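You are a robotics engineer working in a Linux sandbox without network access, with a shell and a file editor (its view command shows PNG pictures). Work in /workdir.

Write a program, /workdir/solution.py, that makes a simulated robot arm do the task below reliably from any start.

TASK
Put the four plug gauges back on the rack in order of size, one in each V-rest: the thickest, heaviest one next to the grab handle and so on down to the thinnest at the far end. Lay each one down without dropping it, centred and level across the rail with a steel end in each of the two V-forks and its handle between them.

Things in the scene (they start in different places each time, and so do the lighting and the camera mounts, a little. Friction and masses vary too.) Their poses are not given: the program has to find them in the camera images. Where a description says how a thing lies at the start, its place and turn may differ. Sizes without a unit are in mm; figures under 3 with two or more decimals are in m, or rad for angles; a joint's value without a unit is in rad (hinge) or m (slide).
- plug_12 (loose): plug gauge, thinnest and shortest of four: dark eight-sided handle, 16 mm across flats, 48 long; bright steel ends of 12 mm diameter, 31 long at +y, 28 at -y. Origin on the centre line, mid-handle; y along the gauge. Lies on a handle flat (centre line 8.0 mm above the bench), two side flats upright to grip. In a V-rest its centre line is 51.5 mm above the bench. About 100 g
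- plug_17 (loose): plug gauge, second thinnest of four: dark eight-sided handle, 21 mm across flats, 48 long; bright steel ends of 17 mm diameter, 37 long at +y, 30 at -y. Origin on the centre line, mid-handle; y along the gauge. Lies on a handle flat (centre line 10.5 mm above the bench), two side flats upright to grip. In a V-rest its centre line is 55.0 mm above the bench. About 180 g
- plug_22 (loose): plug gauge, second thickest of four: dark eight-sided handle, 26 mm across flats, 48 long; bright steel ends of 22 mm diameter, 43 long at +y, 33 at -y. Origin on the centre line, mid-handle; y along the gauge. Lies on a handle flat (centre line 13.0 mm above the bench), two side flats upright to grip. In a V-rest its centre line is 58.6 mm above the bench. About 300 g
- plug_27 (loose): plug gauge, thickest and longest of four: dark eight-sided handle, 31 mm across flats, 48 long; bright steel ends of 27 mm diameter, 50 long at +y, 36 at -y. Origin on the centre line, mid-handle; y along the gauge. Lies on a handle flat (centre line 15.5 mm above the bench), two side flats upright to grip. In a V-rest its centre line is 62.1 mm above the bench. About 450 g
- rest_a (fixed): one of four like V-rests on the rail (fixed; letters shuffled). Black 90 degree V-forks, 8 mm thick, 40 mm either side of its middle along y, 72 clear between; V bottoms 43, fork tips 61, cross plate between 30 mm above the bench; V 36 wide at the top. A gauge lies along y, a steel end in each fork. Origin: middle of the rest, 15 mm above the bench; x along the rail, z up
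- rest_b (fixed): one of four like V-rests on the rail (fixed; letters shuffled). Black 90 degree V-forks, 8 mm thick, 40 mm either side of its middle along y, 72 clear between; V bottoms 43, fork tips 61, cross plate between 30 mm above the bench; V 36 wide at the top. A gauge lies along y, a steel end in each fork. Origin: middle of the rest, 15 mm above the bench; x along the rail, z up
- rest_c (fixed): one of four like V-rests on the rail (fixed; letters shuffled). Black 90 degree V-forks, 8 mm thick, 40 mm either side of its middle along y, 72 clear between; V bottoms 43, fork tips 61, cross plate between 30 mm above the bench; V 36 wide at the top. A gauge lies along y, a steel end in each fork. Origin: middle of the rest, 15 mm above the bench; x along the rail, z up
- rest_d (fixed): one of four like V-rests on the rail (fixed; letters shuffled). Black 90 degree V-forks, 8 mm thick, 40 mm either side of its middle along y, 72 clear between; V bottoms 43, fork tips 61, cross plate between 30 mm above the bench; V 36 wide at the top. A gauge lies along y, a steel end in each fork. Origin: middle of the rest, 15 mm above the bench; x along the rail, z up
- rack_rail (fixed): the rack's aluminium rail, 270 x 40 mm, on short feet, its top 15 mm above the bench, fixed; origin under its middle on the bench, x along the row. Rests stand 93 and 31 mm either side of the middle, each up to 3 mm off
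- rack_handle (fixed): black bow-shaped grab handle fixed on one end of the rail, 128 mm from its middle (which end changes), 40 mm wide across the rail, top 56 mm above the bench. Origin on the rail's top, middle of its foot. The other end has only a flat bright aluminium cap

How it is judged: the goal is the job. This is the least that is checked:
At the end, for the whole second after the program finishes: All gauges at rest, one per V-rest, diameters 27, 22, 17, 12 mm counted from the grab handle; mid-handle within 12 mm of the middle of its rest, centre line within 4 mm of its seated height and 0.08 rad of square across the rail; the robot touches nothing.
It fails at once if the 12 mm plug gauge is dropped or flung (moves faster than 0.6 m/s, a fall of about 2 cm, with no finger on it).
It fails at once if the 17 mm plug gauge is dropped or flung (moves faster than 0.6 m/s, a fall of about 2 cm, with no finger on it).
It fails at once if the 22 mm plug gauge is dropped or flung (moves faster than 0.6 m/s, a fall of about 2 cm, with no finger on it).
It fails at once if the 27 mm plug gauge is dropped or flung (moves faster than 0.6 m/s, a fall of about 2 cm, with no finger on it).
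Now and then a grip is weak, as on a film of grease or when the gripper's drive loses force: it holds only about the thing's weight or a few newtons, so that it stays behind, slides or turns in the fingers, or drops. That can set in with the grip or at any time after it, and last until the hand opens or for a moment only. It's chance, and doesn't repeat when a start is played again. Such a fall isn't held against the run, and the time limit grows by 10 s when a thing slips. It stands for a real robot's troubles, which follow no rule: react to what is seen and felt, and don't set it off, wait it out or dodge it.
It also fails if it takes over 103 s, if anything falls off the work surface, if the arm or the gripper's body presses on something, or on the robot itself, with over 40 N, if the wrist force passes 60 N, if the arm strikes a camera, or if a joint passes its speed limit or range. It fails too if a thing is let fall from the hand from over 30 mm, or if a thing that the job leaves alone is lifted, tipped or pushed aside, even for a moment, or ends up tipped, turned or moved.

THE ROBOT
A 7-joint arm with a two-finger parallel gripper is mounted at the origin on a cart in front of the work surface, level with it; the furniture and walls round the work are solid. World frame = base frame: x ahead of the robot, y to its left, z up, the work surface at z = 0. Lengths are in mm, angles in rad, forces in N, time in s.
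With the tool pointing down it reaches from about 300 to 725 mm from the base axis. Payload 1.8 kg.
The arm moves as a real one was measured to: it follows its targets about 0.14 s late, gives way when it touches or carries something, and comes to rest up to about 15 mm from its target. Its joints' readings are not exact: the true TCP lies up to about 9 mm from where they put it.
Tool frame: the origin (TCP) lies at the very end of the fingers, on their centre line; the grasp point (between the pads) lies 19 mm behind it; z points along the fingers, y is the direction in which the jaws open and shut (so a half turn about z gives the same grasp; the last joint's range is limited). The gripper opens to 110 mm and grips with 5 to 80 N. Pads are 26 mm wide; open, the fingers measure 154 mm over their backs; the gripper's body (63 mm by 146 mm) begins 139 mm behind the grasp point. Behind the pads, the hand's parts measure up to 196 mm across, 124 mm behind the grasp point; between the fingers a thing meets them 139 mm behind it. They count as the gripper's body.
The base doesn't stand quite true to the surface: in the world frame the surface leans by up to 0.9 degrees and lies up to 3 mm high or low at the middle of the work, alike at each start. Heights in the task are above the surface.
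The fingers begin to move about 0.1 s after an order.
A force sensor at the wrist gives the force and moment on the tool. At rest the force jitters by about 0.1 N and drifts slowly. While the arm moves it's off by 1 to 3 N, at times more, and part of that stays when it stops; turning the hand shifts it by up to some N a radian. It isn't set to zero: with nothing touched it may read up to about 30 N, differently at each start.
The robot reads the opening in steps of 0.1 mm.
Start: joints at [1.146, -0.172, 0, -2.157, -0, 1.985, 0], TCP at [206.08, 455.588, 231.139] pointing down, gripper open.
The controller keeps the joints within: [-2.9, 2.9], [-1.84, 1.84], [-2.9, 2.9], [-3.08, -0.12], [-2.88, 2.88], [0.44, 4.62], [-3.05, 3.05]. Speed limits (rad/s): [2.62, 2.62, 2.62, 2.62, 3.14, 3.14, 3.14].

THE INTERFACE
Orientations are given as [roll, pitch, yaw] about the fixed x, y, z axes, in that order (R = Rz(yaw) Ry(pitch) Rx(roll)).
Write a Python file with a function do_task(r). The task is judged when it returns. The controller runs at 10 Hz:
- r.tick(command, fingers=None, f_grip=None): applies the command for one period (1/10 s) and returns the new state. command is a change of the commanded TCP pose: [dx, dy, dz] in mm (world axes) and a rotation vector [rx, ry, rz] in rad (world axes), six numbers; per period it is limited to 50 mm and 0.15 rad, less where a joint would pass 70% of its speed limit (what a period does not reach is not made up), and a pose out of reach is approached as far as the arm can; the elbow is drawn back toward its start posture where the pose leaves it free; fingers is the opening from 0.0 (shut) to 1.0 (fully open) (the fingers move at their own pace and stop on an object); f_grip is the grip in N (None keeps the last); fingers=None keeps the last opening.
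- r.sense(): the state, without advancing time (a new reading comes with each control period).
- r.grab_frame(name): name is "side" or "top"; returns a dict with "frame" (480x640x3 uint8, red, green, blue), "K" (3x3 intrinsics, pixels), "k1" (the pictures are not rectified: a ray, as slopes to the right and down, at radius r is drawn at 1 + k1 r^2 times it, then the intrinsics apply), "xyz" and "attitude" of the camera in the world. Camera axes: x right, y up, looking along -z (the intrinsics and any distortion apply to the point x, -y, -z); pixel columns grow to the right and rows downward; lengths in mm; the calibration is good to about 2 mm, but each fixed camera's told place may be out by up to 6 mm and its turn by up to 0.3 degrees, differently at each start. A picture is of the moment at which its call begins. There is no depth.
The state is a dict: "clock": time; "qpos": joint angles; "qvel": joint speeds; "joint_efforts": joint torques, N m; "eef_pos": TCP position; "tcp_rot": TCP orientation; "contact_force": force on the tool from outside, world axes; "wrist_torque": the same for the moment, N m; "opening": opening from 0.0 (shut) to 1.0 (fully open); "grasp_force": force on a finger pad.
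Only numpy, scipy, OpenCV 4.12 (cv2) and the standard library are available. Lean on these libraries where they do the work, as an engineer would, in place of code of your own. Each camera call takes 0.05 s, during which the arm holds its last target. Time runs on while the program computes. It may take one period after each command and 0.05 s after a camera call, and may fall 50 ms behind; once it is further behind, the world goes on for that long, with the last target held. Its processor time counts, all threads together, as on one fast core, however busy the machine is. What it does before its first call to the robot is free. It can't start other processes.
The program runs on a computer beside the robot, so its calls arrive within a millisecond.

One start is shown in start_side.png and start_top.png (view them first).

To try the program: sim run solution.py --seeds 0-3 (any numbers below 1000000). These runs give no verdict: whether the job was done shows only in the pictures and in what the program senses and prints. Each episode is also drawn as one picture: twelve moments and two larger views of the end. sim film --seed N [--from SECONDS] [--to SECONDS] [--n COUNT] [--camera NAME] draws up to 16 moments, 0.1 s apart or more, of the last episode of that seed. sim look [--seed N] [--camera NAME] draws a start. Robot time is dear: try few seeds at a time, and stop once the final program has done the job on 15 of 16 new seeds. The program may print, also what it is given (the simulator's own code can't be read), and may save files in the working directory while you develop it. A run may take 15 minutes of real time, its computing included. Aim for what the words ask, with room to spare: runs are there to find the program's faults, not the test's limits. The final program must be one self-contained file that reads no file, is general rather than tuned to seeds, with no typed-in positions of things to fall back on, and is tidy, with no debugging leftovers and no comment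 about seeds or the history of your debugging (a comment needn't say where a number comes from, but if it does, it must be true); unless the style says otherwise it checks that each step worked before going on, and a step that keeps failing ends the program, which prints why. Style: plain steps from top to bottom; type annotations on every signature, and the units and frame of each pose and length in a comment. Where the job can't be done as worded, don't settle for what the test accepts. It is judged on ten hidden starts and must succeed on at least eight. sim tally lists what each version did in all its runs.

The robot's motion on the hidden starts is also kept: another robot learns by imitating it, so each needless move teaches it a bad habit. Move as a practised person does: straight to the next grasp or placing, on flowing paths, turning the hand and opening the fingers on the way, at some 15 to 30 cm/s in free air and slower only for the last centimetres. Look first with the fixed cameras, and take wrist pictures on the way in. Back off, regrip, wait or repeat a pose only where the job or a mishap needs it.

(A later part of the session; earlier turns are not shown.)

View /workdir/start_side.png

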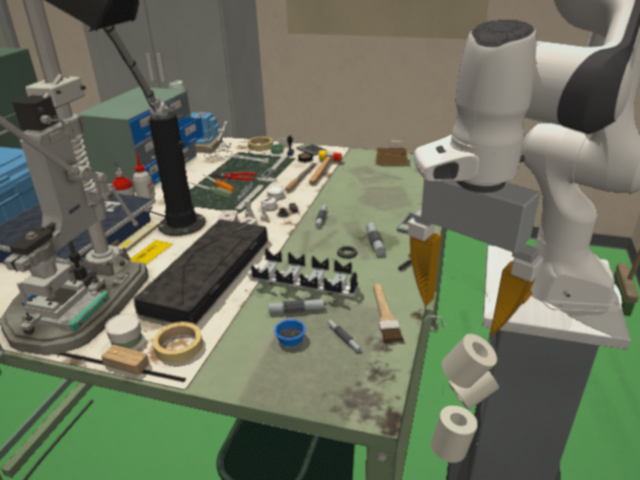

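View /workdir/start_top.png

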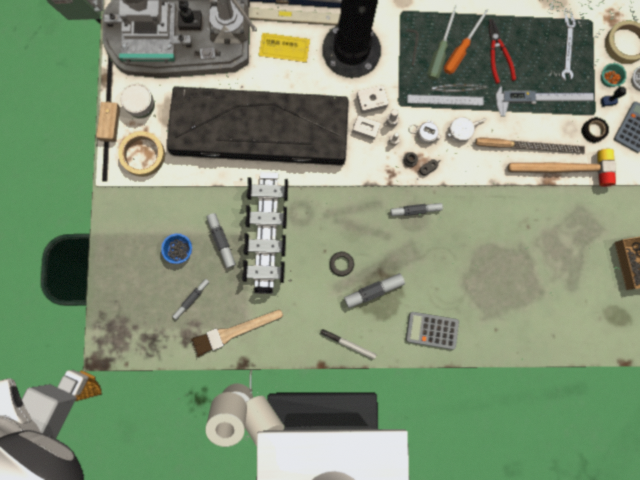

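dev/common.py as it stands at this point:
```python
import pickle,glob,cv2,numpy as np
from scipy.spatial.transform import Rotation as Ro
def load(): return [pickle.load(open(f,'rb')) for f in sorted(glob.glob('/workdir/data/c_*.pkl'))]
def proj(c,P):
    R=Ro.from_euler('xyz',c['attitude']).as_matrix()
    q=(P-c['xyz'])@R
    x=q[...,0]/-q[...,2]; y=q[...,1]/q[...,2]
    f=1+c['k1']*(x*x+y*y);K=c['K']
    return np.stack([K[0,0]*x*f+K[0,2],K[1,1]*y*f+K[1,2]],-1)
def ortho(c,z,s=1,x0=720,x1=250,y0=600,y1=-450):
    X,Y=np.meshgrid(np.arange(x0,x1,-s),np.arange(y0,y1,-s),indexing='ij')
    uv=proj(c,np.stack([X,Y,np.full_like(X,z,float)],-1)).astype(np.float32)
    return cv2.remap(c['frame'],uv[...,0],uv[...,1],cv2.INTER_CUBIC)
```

```bash
cd /workdir; cat > solution.py <<'E'
"""Lay four plug gauges in the V-rests of their rack, thickest next to the grab handle.

The top camera finds the rack and the gauges. The side camera, lined up on those same
things, watches the orange fingers; together with the heights at which the hand feels
contact, that corrects the arm's own reading of where it is.

Lengths are in mm, angles in rad, forces in N, times in s. Unless a comment says otherwise,
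positions are in the BENCH FRAME: the world frame as the top camera sees it, with the
bench top at z = 0. A hand pose is [x, y, z, yaw] of the TCP, fingers pointing down.
"""
from collections import deque
from dataclasses import dataclass
from itertools import product
from typing import Any, Callable

import cv2
import numpy as np
from scipy.optimize import least_squares
from scipy.spatial.transform import Rotation

cv2.setNumThreads(1)

Array = np.ndarray
Parts = list[tuple[int, Array]]  # convex solids as (colour number, corners), farthest first

# Gauges and rack. Tables run thickest first; a gauge's size is its steel diameter, mm.
SIZES = (27, 22, 17, 12)
LONG_END = (50, 43, 37, 31)  # mm, steel at the gauge's +y
SHORT_END = (36, 33, 30, 28)  # mm, steel at the gauge's -y
SEAT_HEIGHT = dict(zip(SIZES, (62.1, 58.6, 55.0, 51.5)))  # mm, centre line above the bench
WEIGHT = dict(zip(SIZES, (4.4, 2.9, 1.8, 1.0)))  # N
REST_X = (93.0, 31.0, -31.0, -93.0)  # mm, rack frame, whose +x points at the grab handle
HANDLE_HALF = 24.0  # mm, half the length of a gauge's handle

# Hand.
FULL_OPENING = 110.0  # mm
GRIP = 40.0  # N
PAD_GIVE = 0.066  # mm by which the opening reads short for each N of grip
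FINGER_PROFILE = ((0, 2.3), (25, 16.1), (55, 28.0), (85, 38.3), (125, 38.3))  # mm: from tip, thickness

# Motion.
PERIOD = 0.1  # s
TRAVEL_Z = 98.0  # mm, fingertip height that clears the filled rack
TRAVEL_SPEED, RISE_SPEED, SINK_SPEED, FEEL_SPEED = 280.0, 200.0, 150.0, 25.0  # mm/s
TURN_SPEED = 1.2  # rad/s
BLEND = 0.5  # s, over which a path's corners are rounded
MAX_MISHAPS = 5


class Mishap(Exception):
    """A step went wrong; a fresh look and another try may mend it."""


class Failure(Exception):
    """The job cannot go on."""


@dataclass
class Gauge:
    centre: Array  # mid-handle, mm, bench frame
    yaw: float  # rad about z; the gauge's y axis points at its long end
    size: float  # mm, steel diameter


@dataclass
class Rack:
    xy: Array  # middle of the rail, mm, bench frame
    yaw: float  # rad about z; the rack's x axis points at the grab handle
    rest_x: Array  # mm, rack frame, thickest gauge's rest first

    def seat(self, size: int) -> Gauge:
        """The gauge of this size as it should lie in its rest."""
        xy = self.xy + turn(self.yaw)[:2, 0] * self.rest_x[SIZES.index(size)]
        return Gauge(np.append(xy, SEAT_HEIGHT[size]), self.yaw, size)


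# ---------------------------------------------------------------- shapes

def turn(yaw: float) -> Array:
    """Rotation matrix for yaw rad about z."""
    c, s = np.cos(yaw), np.sin(yaw)
    return np.array([[c, -s, 0.0], [s, c, 0.0], [0.0, 0.0, 1.0]])


def half_width(size: float) -> float:
    """Half the handle's width across flats, mm: also the centre line's height on the bench."""
    return size / 2 + 2


def end_lengths(size: float) -> tuple[float, float]:
    """Lengths of the long and the short steel end, mm."""
    return np.interp(size, SIZES[::-1], LONG_END[::-1]), np.interp(size, SIZES[::-1], SHORT_END[::-1])


def box(x: tuple[float, float], y: tuple[float, float], z: tuple[float, float]) -> Array:
    """Corners of a box with these extents, mm."""
    return np.array(list(product(x, y, z)), float)


def rod(radius: float, y0: float, y1: float, sides: int) -> Array:
    """Corners of a prism along y, mm."""
    angles = (np.arange(sides) + 0.5) * 2 * np.pi / sides
    ring = radius * np.stack([np.cos(angles), np.zeros(sides), np.sin(angles)], 1)
    return np.vstack([ring + [0, y0, 0], ring + [0, y1, 0]])


def gauge_parts(gauge: Gauge, eye: Array) -> Parts:
    """A gauge's solids in the bench frame, ordered for a camera at eye (mm)."""
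    long_end, short_end = end_lengths(gauge.size)
    parts = [(1, rod(gauge.size / 2, HANDLE_HALF, HANDLE_HALF + long_end, 12)),
             (2, rod(half_width(gauge.size) / np.cos(np.pi / 8), -HANDLE_HALF, HANDLE_HALF, 8)),
             (1, rod(gauge.size / 2, -HANDLE_HALF - short_end, -HANDLE_HALF, 12))]
    axes = turn(gauge.yaw)
    if (eye - gauge.centre) @ axes[:, 1] > 0:
        parts.reverse()
    return [(colour, corners @ axes.T + gauge.centre) for colour, corners in parts]


def rack_parts(rack: Rack, eye: Array) -> Parts:
    """The rack's solids in the bench frame, ordered for a camera at eye (mm)."""
    axes, origin = turn(rack.yaw), np.append(rack.xy, 0.0)
    prong = ((-2, 26), (24, 26), (24, 61), (18, 61), (-2, 41))  # half a fork: x and z, mm, rest frame
    forks = [(3, np.array([(x + hand * u, y + v, z) for u, z in prong for v in (-4, 4)]))
             for x in rack.rest_x for y in (-40, 40) for hand in (-1, 1)]
    plates = [(2, box((x - 14, x + 14), (-36, 36), (24, 30))) for x in rack.rest_x]
    rail, grab_handle = (1, box((-135, 135), (-20, 20), (5, 15))), (3, box((123, 133), (-20, 20), (15, 56)))
    parts = [(colour, corners @ axes.T + origin) for colour, corners in [rail, *plates, *forks, grab_handle]]
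    if eye[2] < np.linalg.norm(eye[:2] - rack.xy):  # seen from the side, the plates hide the far forks' feet
        parts[1:] = sorted(parts[1:], key=lambda part: -np.linalg.norm(part[1].mean(0)[:2] - eye[:2]))
    return parts


def finger_parts(tcp: Array, axes: Array, opening: float, sections: int) -> Parts:
    """Both fingers, from the tips up through so many profile sections; tcp and opening in mm."""
    return [(1, np.array([(x, hand * (opening / 2 + y), -z) for z, thickness in FINGER_PROFILE[:sections]
                          for x in (-12, 12) for y in (0.2, 0.2 + thickness)]) @ axes.T + tcp)
            for hand in (-1, 1)]


# ---------------------------------------------------------------- pictures

class View:
    """A picture and the camera that took it."""

    def __init__(self, shot: dict[str, Any], correction: Array = np.zeros(6)) -> None:
        """correction: shift (mm) and rotation vector (rad) from the told pose to the bench frame."""
        self.rgb = shot["frame"].astype(np.float32)
        self.K, self.k1 = np.asarray(shot["K"]), shot["k1"]
        self.told_xyz, self.told_turn = np.asarray(shot["xyz"]), Rotation.from_euler("xyz", shot["attitude"])
        self.correct(correction)

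    def correct(self, correction: Array) -> None:
        self.eye = self.told_xyz + correction[:3]  # mm
        self.axes = (Rotation.from_rotvec(correction[3:]) * self.told_turn).as_matrix()

    def project(self, points: Array) -> Array:
        """Pixel column and row of points (mm)."""
        local = (points - self.eye) @ self.axes
        slopes = local[..., :2] / local[..., 2:] * [-1, 1]
        slopes = slopes * (1 + self.k1 * (slopes ** 2).sum(-1, keepdims=True))
        return slopes * self.K.diagonal()[:2] + self.K[:2, 2]

    def sample(self, points: Array) -> Array:
        """Colours seen at a two-dimensional grid of points (mm)."""
        return cv2.remap(self.rgb, self.project(points).astype(np.float32), None, cv2.INTER_LINEAR,
                         borderMode=cv2.BORDER_REPLICATE)

    def across(self, point: Array) -> Array:
        """Two unit vectors (rows) square to the line of sight to point (mm)."""
        ray = (point - self.eye) / np.linalg.norm(point - self.eye)
        level = np.cross(ray, [0, 0, 1]) / np.hypot(*ray[:2])
        return np.stack([level, np.cross(level, ray)])

    def mask(self, parts: Parts, margin: int) -> Array:
        """Where the parts are drawn, grown by margin pixels."""
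        mask = np.zeros(self.rgb.shape[:2], np.uint8)
        for _, corners in parts:
            cv2.fillConvexPoly(mask, cv2.convexHull(np.rint(self.project(corners)).astype(np.int32)), 1)
        return cv2.dilate(mask, cv2.getStructuringElement(cv2.MORPH_ELLIPSE, (2 * margin + 1,) * 2)) > 0

    def layers(self, parts: Parts, pixels: Array) -> Array:
        """Each colour's share of each pixel, with the lens's blur; row 0 is the background."""
        shares = np.zeros((max(colour for colour, _ in parts) + 1, len(pixels)), np.float32)
        shares[0] = 1
        for colour, corners in parts:
            hull = cv2.convexHull(self.project(corners).astype(np.float32))[:, 0]
            edges = np.roll(hull, -1, 0) - hull
            normals = edges[:, ::-1] * np.float32([-1, 1]) / (np.linalg.norm(edges, axis=1)[:, None] + 1e-6)
            depth = (normals @ pixels.T - (normals * hull).sum(1)[:, None]).min(0)
            cover = 0.5 + 0.5 * np.tanh(depth / 1.1)
            shares *= 1 - cover
            shares[colour] += cover
        return shares


def tone(rgb: Array) -> Array:
    """Log brightness, and log green over blue, which tells mat from metal even in shadow."""
    return np.log(rgb + 15) @ np.float32([[1 / 3, 1 / 3, 1 / 3], [0, 3, -3]]).T


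def orange_share(rgb: Array) -> Array:
    """How much of each pixel is finger, 0 to 1."""
    red, green, blue = cv2.split(rgb)
    orange = ((red > 2.1 * blue) & (green > 0.52 * red) & (green < 0.9 * red) & (red > 35)).astype(np.uint8)
    inside = cv2.erode(orange, np.ones((3, 3), np.uint8)).astype(np.float32)
    outside = 1 - cv2.dilate(orange, np.ones((5, 5), np.uint8)).astype(np.float32)
    finger, behind = (cv2.GaussianBlur(rgb * m[..., None], (0, 0), 1.5)
                      / (cv2.GaussianBlur(m, (0, 0), 1.5)[..., None] + 1e-6) for m in (inside, outside))
    mix = ((rgb - behind) * (finger - behind)).sum(-1) / (((finger - behind) ** 2).sum(-1) + 1)
    return np.maximum(inside, (1 - outside) * np.clip(mix, 0, 1))


def fit(view: View, picture: Array, region: Array, model: Callable[[Array], Parts],
        start: Array, scale: Array) -> tuple[Array, float]:
    """Fit a flat-coloured model to a region of a picture; scale is a small step of each parameter.

    Returns the parameters and the share of the region's variance that the model explains.
    """
    pixels = np.argwhere(region)[:, ::-1].astype(np.float32)
    seen = picture[region].reshape(len(pixels), -1)

    def misfit(steps: Array) -> Array:
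        shares = view.layers(model(start + steps * scale), pixels)
        colours = np.linalg.solve(shares @ shares.T + 1e-3 * np.eye(len(shares)), shares @ seen)
        return (shares.T @ colours - seen).ravel()

    def slope(steps: Array) -> Array:
        here = misfit(steps)
        return np.stack([(misfit(steps + 0.2 * unit) - here) / 0.2 for unit in np.eye(len(steps))], 1)

    best = least_squares(misfit, np.zeros(len(start)), slope, loss="soft_l1", f_scale=0.1,
                         max_nfev=12, xtol=1e-2, ftol=1e-3)
    return start + best.x * scale, 1 - (best.fun ** 2).sum() / (((seen - seen.mean(0)) ** 2).sum() + 1e-6)


def scan(view: View, z: float, dark: bool, probes: Array, score: Callable[[Array], Array],
         turns: int, count: int) -> list[tuple[Array, float]]:
    """Try a pattern of probes (x, y in mm) at every dark, or bright, spot in reach at height z (mm).

    Returns the best separate matches as ([x, y, yaw within a half turn], score).
    """
    cell = 3.0  # mm
    x, y = np.meshgrid(np.arange(130, 900, cell), np.arange(-780, 780, cell), indexing="ij")
    plan = tone(cv2.GaussianBlur(view.sample(np.stack([x, y, np.full_like(x, z)], -1)), (0, 0), 0.6))
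    relief = plan[..., 0] - cv2.blur(plan[..., 0], (25, 25))
    spots = np.flatnonzero((relief < -0.12 if dark else relief > 0.12) & (np.hypot(x, y) < 750) & (x > 270))
    best, best_yaw = np.full(len(spots), -np.inf), np.zeros(len(spots))
    for yaw in np.arange(turns) * np.pi / turns:
        reach = np.rint(probes @ turn(yaw)[:2, :2].T / cell).astype(int) @ [x.shape[1], 1]
        scores = score(plan.reshape(-1, 2).take(spots + reach[..., None], 0, mode="clip"))
        best_yaw[scores > best] = yaw
        best = np.maximum(best, scores)
    xy, matches = np.stack([x.flat[spots], y.flat[spots]], 1), []
    for _ in range(count):
        i = best.argmax()
        matches.append((np.append(xy[i], best_yaw[i]), best[i]))
        best[np.linalg.norm(xy - xy[i], axis=1) < 28] = -np.inf
    return matches


# ---------------------------------------------------------------- finding things

def find_rack(top: View) -> Rack:
    """Find four bright cross plates between black forks, then fit the whole rack."""
    def score(tones: Array) -> Array:
        light = tones[..., 0]
        contrast = light[:, :3].mean(1) - np.maximum(light[:, 3:5].mean(1), light[:, 5:].mean(1))
        return contrast.min(0) + contrast.mean(0)

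    def model(p: Array) -> Parts:
        return rack_parts(Rack(p[:2], p[2], np.array(REST_X)), top.eye)

    probes = np.array([[(x, -22), (x, 0), (x, 22), (x - 10, -40), (x + 10, -40), (x - 10, 40), (x + 10, 40)]
                       for x in REST_X])
    [(rough, _)] = scan(top, 42, False, probes, score, 60, 1)
    picture, starts = tone(top.rgb), (rough, rough + [0, 0, np.pi])
    region = top.mask(model(starts[0]) + model(starts[1]), 3)
    pose, quality = max((fit(top, picture, region, model, start, np.array([1, 1, 0.01])) for start in starts),
                        key=lambda result: result[1])
    if quality < 0.45:
        raise Failure("the rack is not to be seen")
    rest_x, _ = fit(top, picture, region, lambda x: rack_parts(Rack(pose[:2], pose[2], x), top.eye),
                    np.array(REST_X), np.ones(4))
    return Rack(pose[:2], pose[2], rest_x)


def handle_shift(top: View, gauge: Gauge) -> tuple[float, float]:
    """How far along the gauge's y (mm) its handle really lies, and the ends' log contrast to it."""
    along = np.arange(-70, 70.1, 0.5)
    line = np.array([[(x, y, half_width(gauge.size) - 1) for y in along] for x in (-2, 0, 2)])
    light = top.sample(line @ turn(gauge.yaw).T + gauge.centre).mean((0, 2))
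    shifts = np.arange(-22, 22.1, 0.5)
    rim = np.abs(along - shifts[:, None]) - HANDLE_HALF
    shift = shifts[((rim * np.exp(-(rim / 5) ** 2)) @ light).argmax()]
    ends = [light[np.abs(along - shift - y) < 7].min() for y in (-38, 38)]
    return shift, np.log((min(ends) + 15) / (np.median(light[np.abs(along - shift) < 20]) + 15))


def find_gauges(top: View, rack: Rack, count: int) -> list[Gauge]:
    """Find up to count gauges on the bench: dark handle, bright ends, greyer than the mat."""
    def score(tones: Array) -> Array:
        light, green = tones[..., 0], tones[..., 1]
        contrast = light[:, 2:4].min((0, 1)) - light[:, :2].max((0, 1))
        greyer = np.minimum(green[:, 4:6].mean(1) - green[:, 2:4].mean(1),
                            green[:, 6:].mean(1) - green[:, :2].mean(1))
        uneven = 2 * green[:, :4].std((0, 1)) + light[:, 2:4].std((0, 1))
        return np.minimum(contrast, 0.5) + np.minimum(greyer.mean(0), 0.5) + np.minimum(greyer.min(0), 0.3) - uneven

    def lying(p: Array) -> Gauge:
        return Gauge(np.array([p[0], p[1], half_width(p[3])]), p[2], p[3])

    def model(p: Array) -> Parts:
        return gauge_parts(lying(p), top.eye)

    probes = np.array([[(0, 6), (0, 18), (0, 32), (0, 45), (-21, 39), (21, 39), (-23, 12), (23, 12)]]) \
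        * np.array([[[1, 1]], [[1, -1]]])
    picture, gauges = tone(top.rgb) * np.float32([0.35, 1]), []
    for rough, match in scan(top, 14, True, probes, score, 36, 16):
        if len(gauges) == count or match < 0.5:
            break
        on_rack = np.all(np.abs((rough[:2] - rack.xy) @ turn(rack.yaw)[:2, :2]) < [140, 50])
        if on_rack or any(np.linalg.norm(rough[:2] - g.centre[:2]) < 20 for g in gauges):
            continue
        starts = (np.append(rough, 20), np.append(rough + [0, 0, np.pi], 20))
        region = top.mask(model(starts[0]) + model(starts[1]), 5)
        p, quality = max((fit(top, picture, region, model, start, np.array([1, 1, 0.02, 1])) for start in starts),
                         key=lambda result: result[1])
        if quality < 0.5 or not 9 < p[3] < 31:
            continue
        gauge = lying(np.append(p[:3], nearest_size(p[3] + 0.6)))
        shift, contrast = handle_shift(top, gauge)
        gauge.centre += shift * turn(gauge.yaw)[:, 1]
        if contrast > 0.15 and all(np.linalg.norm(gauge.centre - g.centre) > 15 for g in gauges):
            gauges.append(gauge)
    return gauges


def nearest_size(diameter: float) -> int:
    """The gauge size closest to a measured steel diameter, mm."""
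    return min(SIZES, key=lambda size: abs(size - diameter))


def room_beside(top: View, gauge: Gauge) -> float:
    """Bare mat between the handle and the nearest thing on either side of it, mm."""
    gaps = np.arange(6.0, 60.0, 2.0)
    strips = np.array([[(hand * (half_width(gauge.size) + gap), y, 0) for gap in gaps]
                       for hand in (-1, 1) for y in np.arange(-18, 19, 6)])
    logs = np.log(cv2.blur(top.sample(strips @ turn(gauge.yaw).T + gauge.centre), (3, 1)) + 15)
    hue = np.diff(logs, axis=-1)
    taken = (np.linalg.norm(hue - np.median(hue[:, :8], (0, 1)), axis=-1) > 0.11).any(0)
    return gaps[taken].min(initial=gaps[-1])


def line_up_side_camera(side: View, rack: Rack, gauges: list[Gauge]) -> Array:
    """The correction (see View) that makes the side camera agree with the top one."""
    # The rack's black forks and bright plates, matched over whole pixels, give the rough shift.
    picture, parts = tone(side.rgb), rack_parts(rack, side.eye)
    col, row, width, height = cv2.boundingRect(side.mask(parts, 2).astype(np.uint8))
    pixels = np.mgrid[row:row + height, col:col + width][::-1].reshape(2, -1).T.astype(np.float32)
    drawing = (np.float32([0, 0.4, 0.4, -1]) @ side.layers(parts, pixels)).reshape(height, width)
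    reach = 12  # pixels
    window = picture[row - reach:row + height + reach, col - reach:col + width + reach, 0]
    jump = np.array(cv2.minMaxLoc(cv2.matchTemplate(window.copy(), drawing, cv2.TM_CCOEFF_NORMED))[3]) - reach
    middle = np.append(rack.xy, 35.0)
    rough = jump * [1, -1] * np.linalg.norm(middle - side.eye) / side.K[0, 0]  # mm, across the view

    # Each thing is then fitted on its own, and the camera is moved to suit them all.
    points, seen = [], []
    for point, parts in [(middle, parts)] + [(g.centre, gauge_parts(g, side.eye)) for g in gauges]:
        axes = side.across(point)

        def model(shift: Array) -> Parts:
            return [(colour, corners + shift @ axes) for colour, corners in parts]

        shift, quality = fit(side, picture * np.float32([0.5, 1]), side.mask(model(rough), 4), model,
                             rough, np.ones(2))
        if quality > (0.4 if point is middle else 0.7):
            points.append(point)
            seen.append(side.project(point + shift @ axes))
    if len(points) < 2:
        raise Failure("the side camera does not show what the top camera shows")

    def misfit(steps: Array) -> Array:
        side.correct(steps * spread)
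        return np.append((side.project(np.array(points)) - seen).ravel() / 0.3, steps / 2)

    spread = np.repeat([3.0, 0.003], 3)  # mm and rad
    correction = least_squares(misfit, np.zeros(6), loss="soft_l1", f_scale=1.5).x * spread
    side.correct(correction)
    return correction


# ---------------------------------------------------------------- the arm

class Offset:
    """Kalman estimate of (true TCP in the bench frame) - (TCP as read), linear over the bench."""

    def __init__(self) -> None:
        self.terms = np.zeros(9)  # mm; for each of x, y, z: constant, slope along x, slope along y
        self.covariance = np.diag(np.array([6, 2.5, 2, 6, 2.5, 2, 5, 3.5, 2.5]) ** 2)

    @staticmethod
    def weights(xyz: Array, direction: Array) -> Array:
        return np.kron(direction, [1, (xyz[0] - 500) / 300, xyz[1] / 300])

    def at(self, xyz: Array) -> Array:
        """The offset at xyz, mm."""
        return self.weights(xyz, np.eye(3)) @ self.terms

    def doubt(self, xyz: Array, direction: Array) -> float:
        """Standard deviation of the offset at xyz along a unit direction, mm."""
        weights = self.weights(xyz, direction)
        return np.sqrt(weights @ self.covariance @ weights)

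    def learn(self, xyz: Array, direction: Array, surprise: float, noise: float) -> None:
        """At xyz the hand proved to be surprise +- noise mm further along direction than thought."""
        weights = self.weights(xyz, direction)
        variance = weights @ self.covariance @ weights + noise ** 2
        if surprise ** 2 < 20 * variance:
            gain = self.covariance @ weights / variance
            self.terms += gain * surprise
            self.covariance -= np.outer(gain, weights @ self.covariance)


def pointing_down(yaw: float) -> Rotation:
    """Tool orientation with the fingers down and the tool's x axis at yaw rad."""
    return Rotation.from_euler("xyz", [np.pi, 0, yaw])


class Arm:
    """Follows blended paths in the bench frame and trims away the arm's sag and friction."""

    def __init__(self, r: Any) -> None:
        self.r, self.state, self.offset = r, r.sense(), Offset()
        self.sent_xyz = np.array(self.state["eef_pos"])  # mm, as the arm reads it
        self.sent_turn = Rotation.from_euler("xyz", self.state["tcp_rot"])
        self.goal = np.append(self.sent_xyz, self.state["tcp_rot"][2])  # hand pose last asked for
        self.past_goals = deque([self.goal] * 3, maxlen=3)
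        self.forces = deque([np.array(self.state["contact_force"])] * 4, maxlen=4)
        self.path: deque[Array] = deque()
        self.trim = np.zeros(6)  # mm and rad, added to every goal
        self.fingers, self.grip = FULL_OPENING, GRIP  # orders: mm and N
        self.held_width = 0.0  # mm, across the handle being carried
        self.sunk = 0.0  # mm, descent during the last period

    @property
    def xyz(self) -> Array:
        """Best estimate of the TCP, mm."""
        return self.state["eef_pos"] + self.offset.at(self.state["eef_pos"])

    @property
    def axes(self) -> Array:
        """The tool's axes, as columns."""
        return Rotation.from_euler("xyz", self.state["tcp_rot"]).as_matrix()

    @property
    def width(self) -> float:
        """Width of whatever is between the pads, mm."""
        return self.state["opening"] * FULL_OPENING + PAD_GIVE * self.state["grasp_force"]

    def step(self, goal: Array, trimming: bool = True) -> None:
        """Ask for a hand pose for one period."""
        shift = goal[:3] - self.offset.at(goal) + self.trim[:3] - self.sent_xyz
        twist = (Rotation.from_rotvec(self.trim[3:]) * pointing_down(goal[3]) * self.sent_turn.inv()).as_rotvec()
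        shift *= 45 / max(45, np.linalg.norm(shift))
        twist *= 0.145 / max(0.145, np.linalg.norm(twist))
        height = self.state["eef_pos"][2]
        self.state = self.r.tick([*shift, *twist], self.fingers / FULL_OPENING, self.grip)
        self.sent_xyz, self.sent_turn = self.sent_xyz + shift, Rotation.from_rotvec(twist) * self.sent_turn
        self.goal, self.sunk = goal, height - self.state["eef_pos"][2]
        self.past_goals.append(goal)
        self.forces.append(np.array(self.state["contact_force"]))
        if trimming:
            due = 0.4 * self.past_goals[0] + 0.6 * self.past_goals[1]  # the arm runs 0.14 s late
            tilt = (pointing_down(due[3]) * Rotation.from_matrix(self.axes).inv()).as_rotvec()
            self.trim += np.append(0.2 * np.clip(due[:3] - self.xyz, -8, 8), 0.12 * np.clip(tilt, -0.02, 0.02))
        if self.held_width and self.width < self.held_width - 4:
            self.held_width = 0.0
            raise Mishap("the gauge slipped out of the fingers")

    def plan(self, legs: list[tuple[Array, float]]) -> None:
        """Plan a path with rounded corners through (hand pose, speed in mm/s) legs."""
        poses = np.array([self.goal] + [pose for pose, _ in legs])
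        moves = np.diff(poses, axis=0)
        spans = np.maximum(np.linalg.norm(moves[:, :3], axis=1) / [speed for _, speed in legs],
                           np.abs(moves[:, 3]) / TURN_SPEED)
        knots = np.append(0, np.cumsum(spans + 1e-3))
        times = np.arange(PERIOD, knots[-1] + BLEND + PERIOD, PERIOD)[:, None] - np.linspace(0, BLEND, 11)
        self.path = deque(np.stack([np.interp(times, knots, column).mean(1) for column in poses.T], 1))

    def follow(self, until: Callable[[], bool] = lambda: False) -> None:
        """Follow the planned path to its end, or until the condition holds."""
        free = np.mean(self.forces, 0)
        while self.path and not until():
            self.step(self.path.popleft())
            if np.linalg.norm(self.forces[-1] - free) > 22:
                raise Mishap("the hand ran into something")

    def travel(self, pose: Array, feel_from: float, feel_to: float) -> None:
        """Plan: rise, cross to above pose, sink to height feel_from, then creep to feel_to (mm)."""
        def at(base: Array, z: float) -> Array:
            return np.array([base[0], base[1], z, base[3]])

        self.plan([(at(self.goal, max(self.goal[2], TRAVEL_Z)), RISE_SPEED), (at(pose, TRAVEL_Z), TRAVEL_SPEED),
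                   (at(pose, feel_from), SINK_SPEED), (at(pose, feel_to), FEEL_SPEED)])

    def hand_yaw(self, gauge: Gauge) -> float:
        """The yaw (rad) that puts the jaws across a gauge with the least turning of the wrist."""
        bearing = np.arctan2(gauge.centre[1], gauge.centre[0])
        choices = [gauge.yaw + np.pi / 2 + k * np.pi for k in range(-5, 5)]
        return min((yaw for yaw in choices if abs(yaw - bearing) < 2.65), key=lambda yaw: abs(yaw - self.goal[3]))


def sight_fingers(arm: Arm, correction: Array, noise: float, held: Gauge | None = None) -> None:
    """Find the fingers in a side picture and learn the arm's offset, good to noise mm."""
    side = View(arm.r.grab_frame("side"), correction)
    tcp, axes, opening = arm.xyz, arm.axes, arm.state["opening"] * FULL_OPENING
    across = side.across(tcp)

    def model(shift: Array) -> Parts:
        return finger_parts(tcp + shift @ across, axes, opening, len(FINGER_PROFILE))

    tips = finger_parts(tcp, axes, opening, 3)
    col, row, width, height = cv2.boundingRect(side.mask(tips, 18).astype(np.uint8))
    window, picture = np.s_[row:row + height, col:col + width], np.zeros(side.rgb.shape[:2], np.float32)
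    picture[window] = orange_share(side.rgb[window])
    clear = ~side.mask(gauge_parts(held, side.eye), 0) if held else True
    shift, quality = np.zeros(2), 0.0
    for margin in (8, 4):
        region = side.mask(finger_parts(tcp + shift @ across, axes, opening, 3), margin) & clear
        shift, quality = fit(side, picture, region, model, shift, np.ones(2))
    if quality > 0.75:
        for direction, found in zip(across, shift):
            arm.offset.learn(tcp, direction, found - (arm.xyz - tcp) @ direction, noise)


# ---------------------------------------------------------------- the steps

def pick(arm: Arm, gauge: Gauge, room: float, correction: Array) -> tuple[int, Array]:
    """Grip a gauge at its balance point. Returns its size and its mid-handle in the tool frame, mm."""
    sideways, lengthways, up = turn(gauge.yaw).T
    long_end, short_end = end_lengths(gauge.size)
    target = gauge.centre + 0.43 * (long_end - short_end) * lengthways
    pose = np.append(target, arm.hand_yaw(gauge))
    slack = np.clip((room - 18) / 2, 6, 8 + 1.5 * arm.offset.doubt(target, sideways))  # mm, beside each pad
    spread = 2 + 2.5 * arm.offset.doubt(target, up)  # mm, within which the bench will be felt

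    # Travel, opening the fingers and checking where they are on the way.
    arm.travel(pose, spread + 3, -spread - 12)
    arm.follow(until=lambda: arm.xyz[2] > TRAVEL_Z - 15)
    arm.fingers = 2 * (half_width(gauge.size) + slack)
    arm.follow(until=lambda: np.linalg.norm(arm.xyz[:2] - target[:2]) < 15)
    sight_fingers(arm, correction, 1.0)
    arm.follow(until=lambda: arm.xyz[2] < spread + 10)

    # Feel for the bench with the fingertips.
    free = np.mean(arm.forces, 0)

    def touching() -> bool:
        push = arm.forces[-1][2] - free[2]
        return push > 8 or (push > 2.5 and arm.sunk < 1.2)

    arm.follow(until=touching)
    if not touching() or abs(arm.xyz[2]) > spread + 3:
        raise Mishap("the fingertips did not come down on the bench")
    arm.offset.learn(arm.xyz, up, -arm.xyz[2], 0.5)

    # Take the weight off the tips and close.
    arm.fingers, arm.grip = 0.0, GRIP
    eased = np.array([*(arm.goal[:2]), arm.xyz[2] + 4, arm.goal[3]])
    arm.trim[:2] += 0 
    for _ in range(7):
        before = arm.width
        arm.step(eased, trimming=False)
        if arm.state["grasp_force"] > 0.8 * GRIP and abs(arm.width - before) < 1.5:
            break
    size = nearest_size(arm.width - 4)
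    if abs(arm.width - 2 * half_width(size)) > 2 or arm.state["grasp_force"] < GRIP / 2:
        raise Mishap("the fingers got no firm hold of a handle")
    arm.held_width = arm.width
    along = (gauge.centre - arm.xyz) @ arm.axes[:, 0]
    return size, np.array([along, 0.0, arm.xyz[2] - half_width(size)])


def place(arm: Arm, seat: Gauge, in_hand: Array, correction: Array) -> None:
    """Carry the held gauge (mid-handle at in_hand: mm, tool frame) to its seat and let go."""
    along_rail, _, up = turn(seat.yaw).T
    yaw = arm.hand_yaw(seat)
    target = seat.centre - pointing_down(yaw).apply(in_hand)
    spread = 3 + 2 * arm.offset.doubt(target, up)  # mm, within which the seat will be felt

    # Travel, checking where the fingers are on the way.
    arm.travel(np.append(target, yaw), target[2] + spread + 5, target[2] - spread - 22)
    arm.follow(until=lambda: np.linalg.norm(arm.xyz[:2] - target[:2]) < 15)
    held = Gauge(arm.xyz + arm.axes @ in_hand, seat.yaw, seat.size)
    sight_fingers(arm, correction, 1.0, held)
    arm.follow(until=lambda: arm.xyz[2] < target[2] + spread + 10)

    # Sink until the forks carry the gauge, yielding along the rail so that the V centres it.
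    free, give = np.mean(arm.forces, 0), 0.0
    while True:
        push = arm.forces[-1] - free
        if push[2] > WEIGHT[seat.size] + 3 and arm.sunk < 0.6:
            break
        if not arm.path or push[2] > 25:
            raise Mishap("the gauge found no seat")
        touching = push[2] > 1.5
        if touching:
            give += np.clip(0.4 * push @ along_rail, -1.5, 1.5)
        arm.step(arm.path.popleft() + np.append(give * along_rail, 0), trimming=not touching)
    high = arm.xyz[2] - target[2]
    print(f"seated {seat.size}: high {high:.1f} lateral {(arm.xyz - target) @ turn(seat.yaw)}")
    if high > spread + 2:
        raise Mishap("the gauge came to a stop above its seat")
    arm.offset.learn(arm.xyz, up, -high, 0.8)

    # Stop pressing and open just enough to clear the handle.
    arm.held_width, arm.fingers = 0.0, 2 * half_width(seat.size) + 9
    eased = np.array([*arm.goal[:2], arm.xyz[2] + 3, yaw])
    for _ in range(6):
        arm.step(eased, trimming=False)
        if arm.width > arm.fingers - 3 and arm.state["grasp_force"] < 5:
            break


def stand_clear(arm: Arm, pose: Array) -> None:
    """Rise and move to a hand pose from which the arm does not hide the work."""
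    above = np.array([*arm.goal[:2], max(arm.goal[2], TRAVEL_Z), arm.goal[3]])
    arm.plan([(above, RISE_SPEED), (pose, TRAVEL_SPEED)])
    arm.follow()


def do_task(r: Any) -> None:
    top, side = View(r.grab_frame("top")), View(r.grab_frame("side"))
    rack = find_rack(top)
    loose = find_gauges(top, rack, 4)
    print(rack, loose)
    correction = line_up_side_camera(side, rack, loose)
    arm = Arm(r)
    sight_fingers(arm, correction, 3.0)
    while loose:
        gauge = min(loose, key=lambda g: np.linalg.norm(g.centre - arm.xyz) - 8 * min(room_beside(top, g), 45))
        loose = [g for g in loose if g is not gauge]
        size, in_hand = pick(arm, gauge, room_beside(top, gauge), correction)
        print(f"picked {gauge.size} as {size} w {arm.width:.1f} in hand {in_hand} room {room_beside(top, gauge)} off {arm.offset.at(arm.xyz)}")
        place(arm, rack.seat(size), in_hand, correction)
    bearing = np.arctan2(rack.xy[1], rack.xy[0]) + 0.55
    stand_clear(arm, np.array([480 * np.cos(bearing), 480 * np.sin(bearing), 130, arm.goal[3]]))
    top = View(r.grab_frame("top"))
    print([np.round(handle_shift(top, rack.seat(size)), 2) for size in SIZES])
E
cat > dev/off.py <<'E'
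import sys,time; sys.path.insert(0,'/workdir')
from common import *
import solution as S
np.set_printoptions(suppress=True,precision=1,linewidth=200)
class R:
    def __init__(s,d): s.d=d
    def sense(s): return s.d['s']
    def grab_frame(s,n): return s.d[n]
f0=S.fit; Q=[]
def f(*a):
    o=f0(*a); Q.append(round(float(o[1]),2)); return o
S.fit=f
for n,d in enumerate(load()):
    t=time.time(); top,side=S.View(d['top']),S.View(d['side'])
    rack=S.find_rack(top); q1=Q[:]; Q.clear(); G=S.find_gauges(top,rack,4); Q.clear(); c=S.line_up_side_camera(side,rack,G); q2=Q[:]; Q.clear(); t1=time.time()
    a=S.Arm(R(d)); S.sight_fingers(a,c,3.)
    print(n,rack.xy,round(rack.yaw,3),rack.rest_x-S.REST_X,q1,q2,Q,c[:3],c[3:]*1000,a.offset.at(a.xyz),f'{t1-t:.2f} {time.time()-t1:.3f}'); Q.clear()
    print('    ',' '.join(f'{g.size}{g.centre[:2]} room {S.room_beside(top,g)} c{S.handle_shift(top,g)[1]:.2f};' for g in G))
E
OMP_NUM_THREADS=1 python3 dev/off.py
```

```text
0 [560.6  60.6] 0.449 [-0.7  0.2  1.3  0.1] [0.73, 0.5, 0.73] [0.57, 0.83, 0.91, 0.85, 0.86] [0.98, 0.98] [-1.5  3.4 -0.2] [3.1 2.  1.6] [-1.1  1.6 -2.1] 0.46 0.020
     12.0[ 550.8 -311.1] room 58.0 c0.49; 22.0[480.1 283.2] room 58.0 c0.50; 27.0[ 487.8 -246.2] room 32.0 c0.48; 17.0[518.2 444.5] room 58.0 c0.55;
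1 [556.5  86.7] 2.655 [-0.   0.6 -1.5 -1.8] [0.77, 0.56, 0.78] [0.64, 0.85, 0.89, 0.91, 0.85] [0.99, 0.99] [ 5.2 -0.5  3.8] [-0.1 -7.8 -4.9] [ 4.4  0.7 -0.8] 0.46 0.024
     22.0[549.1 -74. ] room 58.0 c0.61; 17.0[ 548.8 -354. ] room 58.0 c0.64; 12.0[556.7 290.6] room 58.0 c0.60; 27.0[467.3 467.6] room 44.0 c0.57;
2 [560.7  30.4] 2.734 [ 0.3  1.5 -0.3 -3.2] [0.7, 0.46, 0.7] [0.65, 0.92, 0.93, 0.86, 0.93] [0.99, 0.98] [ 2.3 -0.9  3.5] [-2.1  1.4 -3.7] [ 4.2  0.3 -0.4] 0.43 0.024
     12.0[ 447.  -153.2] room 42.0 c0.60; 22.0[ 583.9 -247.7] room 58.0 c0.64; 27.0[575.1 375.7] room 58.0 c0.53; 17.0[487.4 278.8] room 58.0 c0.52;
3 [555.4  68.4] 0.084 [-0.3  0.9  2.3 -2.7] [0.76, 0.53, 0.77] [0.65, 0.88, 0.79, 0.83, 0.92] [0.99, 0.98] [  1.5 -10.6   0.2] [6.3 3.3 1.4] [ 1.1 -2.3  3. ] 0.48 0.028
     17.0[ 477.9 -198.8] room 58.0 c0.61; 27.0[ 618.6 -217.1] room 58.0 c0.62; 22.0[392.3 274.8] room 58.0 c0.59; 12.0[501.2 451.1] room 58.0 c0.60;
4 [562.7  94.3] 2.925 [ 1.3  1.5 -0.8 -0.7] [0.75, 0.55, 0.76] [0.59, 0.84, 0.8, 0.79, 0.84] [0.98, 0.98] [ 3.3 -1.3 -0.2] [ 2.5 -2.3 -5.3] [ 0.5 -0.4  0.5] 0.45 0.018
     17.0[584.2 200.4] room 44.0 c0.65; 22.0[536.3 -65.8] room 58.0 c0.67; 27.0[451.1 422.6] room 58.0 c0.68; 12.0[ 607.5 -211.8] room 58.0 c0.66;
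5 [591.4  51.5] 2.72 [ 0.1 -1.3  1.6 -4.5] [0.7, 0.54, 0.71] [0.6, 0.89, 0.85, 0.92, 0.91] [0.98, 0.97] [1.  1.8 0.9] [-0.4 -0.5 -7.2] [-1.6  0.1 -0.1] 0.51 0.022
     22.0[ 548.9 -229.9] room 58.0 c0.65; 27.0[ 454.8 -158.4] room 54.0 c0.68; 17.0[454.1 272.2] room 58.0 c0.61; 12.0[527.5 373.7] room 58.0 c0.59;
6 [549.2 -43.2] 6.161 [-1.7 -1.8  1.3  3.2] [0.62, 0.8, 0.81] [0.57, 0.73, 0.87, 0.58, 0.89] [0.99, 0.98] [-1.2 -6.7 -0.7] [0.9 3.7 4.3] [-0.3 -0.9  1.1] 0.51 0.022
     27.0[ 523.1 -190.9] room 58.0 c0.62; 17.0[413.1 434.1] room 58.0 c0.67; 22.0[ 660.5 -248.3] room 10.0 c0.62; 12.0[500.5 227.1] room 58.0 c0.61;
7 [566.7  59.5] 6.012 [ 3.3 -0.8  1.8 -1.3] [0.52, 0.77, 0.78] [0.51, 0.75, 0.85, 0.85, 0.82] [0.99, 0.99] [ 0.4 -4.3 -0.9] [1.4 0.7 0.3] [ 0.9 -0.2  0.2] 0.47 0.018
     27.0[ 562.8 -187.3] room 58.0 c0.57; 22.0[ 456.8 -107.9] room 58.0 c0.53; 17.0[507.1 379.5] room 58.0 c0.60; 12.0[541.9 269.9] room 58.0 c0.54;
8 [598.3  31.1] 3.414 [-2.5  0.9  1.6 -3. ] [0.53, 0.71, 0.72] [0.51, 0.87, 0.81, 0.84, 0.81] [0.99, 0.98] [6.1 0.6 6.8] [-1.2 -2.7 -4.4] [ 6.5  0.6 -0.8] 0.48 0.023
     22.0[ 472.8 -163.1] room 54.0 c0.63; 27.0[ 550.6 -254.6] room 40.0 c0.71; 12.0[450.9 278.3] room 58.0 c0.62; 17.0[532.4 390.5] room 58.0 c0.72;
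9 [558.4  96. ] 3.427 [-3.4  1.4  0.6  0.2] [0.61, 0.79, 0.8] [0.63, 0.91, 0.9, 0.81, 0.93] [0.98, 0.97] [1.  1.  0.7] [ 6.6 -0.3  0.5] [ 0.5 -0.9  1.2] 0.63 0.022
     22.0[ 465.5 -175.7] room 54.0 c0.73; 12.0[ 545.3 -251.9] room 48.0 c0.77; 27.0[579.2 361.4] room 58.0 c0.77; 17.0[482.  264.7] room 58.0 c0.72;
10 [597.9  24. ] 5.93 [ 0.4  0.3 -0.4  0.1] [0.54, 0.81, 0.81] [0.57, 0.94, 0.9, 0.9, 0.94] [0.99, 0.98] [ 1.9 -4.8 -1. ] [-0.7 -1.  -2.4] [ 1.5  0.7 -1. ] 0.49 0.032
     22.0[ 555.7 -253.6] room 58.0 c0.51; 27.0[ 439.2 -167.9] room 26.0 c0.51; 17.0[541.1 366.5] room 58.0 c0.50; 12.0[453.7 287.1] room 58.0 c0.51;
11 [573.7 150.1] 2.672 [ 2.5 -2.4 -1.  -3.1] [0.71, 0.5, 0.72] [0.62, 0.86, 0.83, 0.85, 0.93] [0.99, 0.98] [-11.9  -0.8   0.3] [ 2.4  3.8 -3.1] [-6.7 -1.1  1.1] 0.77 0.033
     22.0[ 464. -196.] room 46.0 c0.70; 27.0[588.2 383. ] room 56.0 c0.76; 12.0[ 518.  -141.6] room 38.0 c0.69; 17.0[476.5 324.1] room 58.0 c0.67;
```

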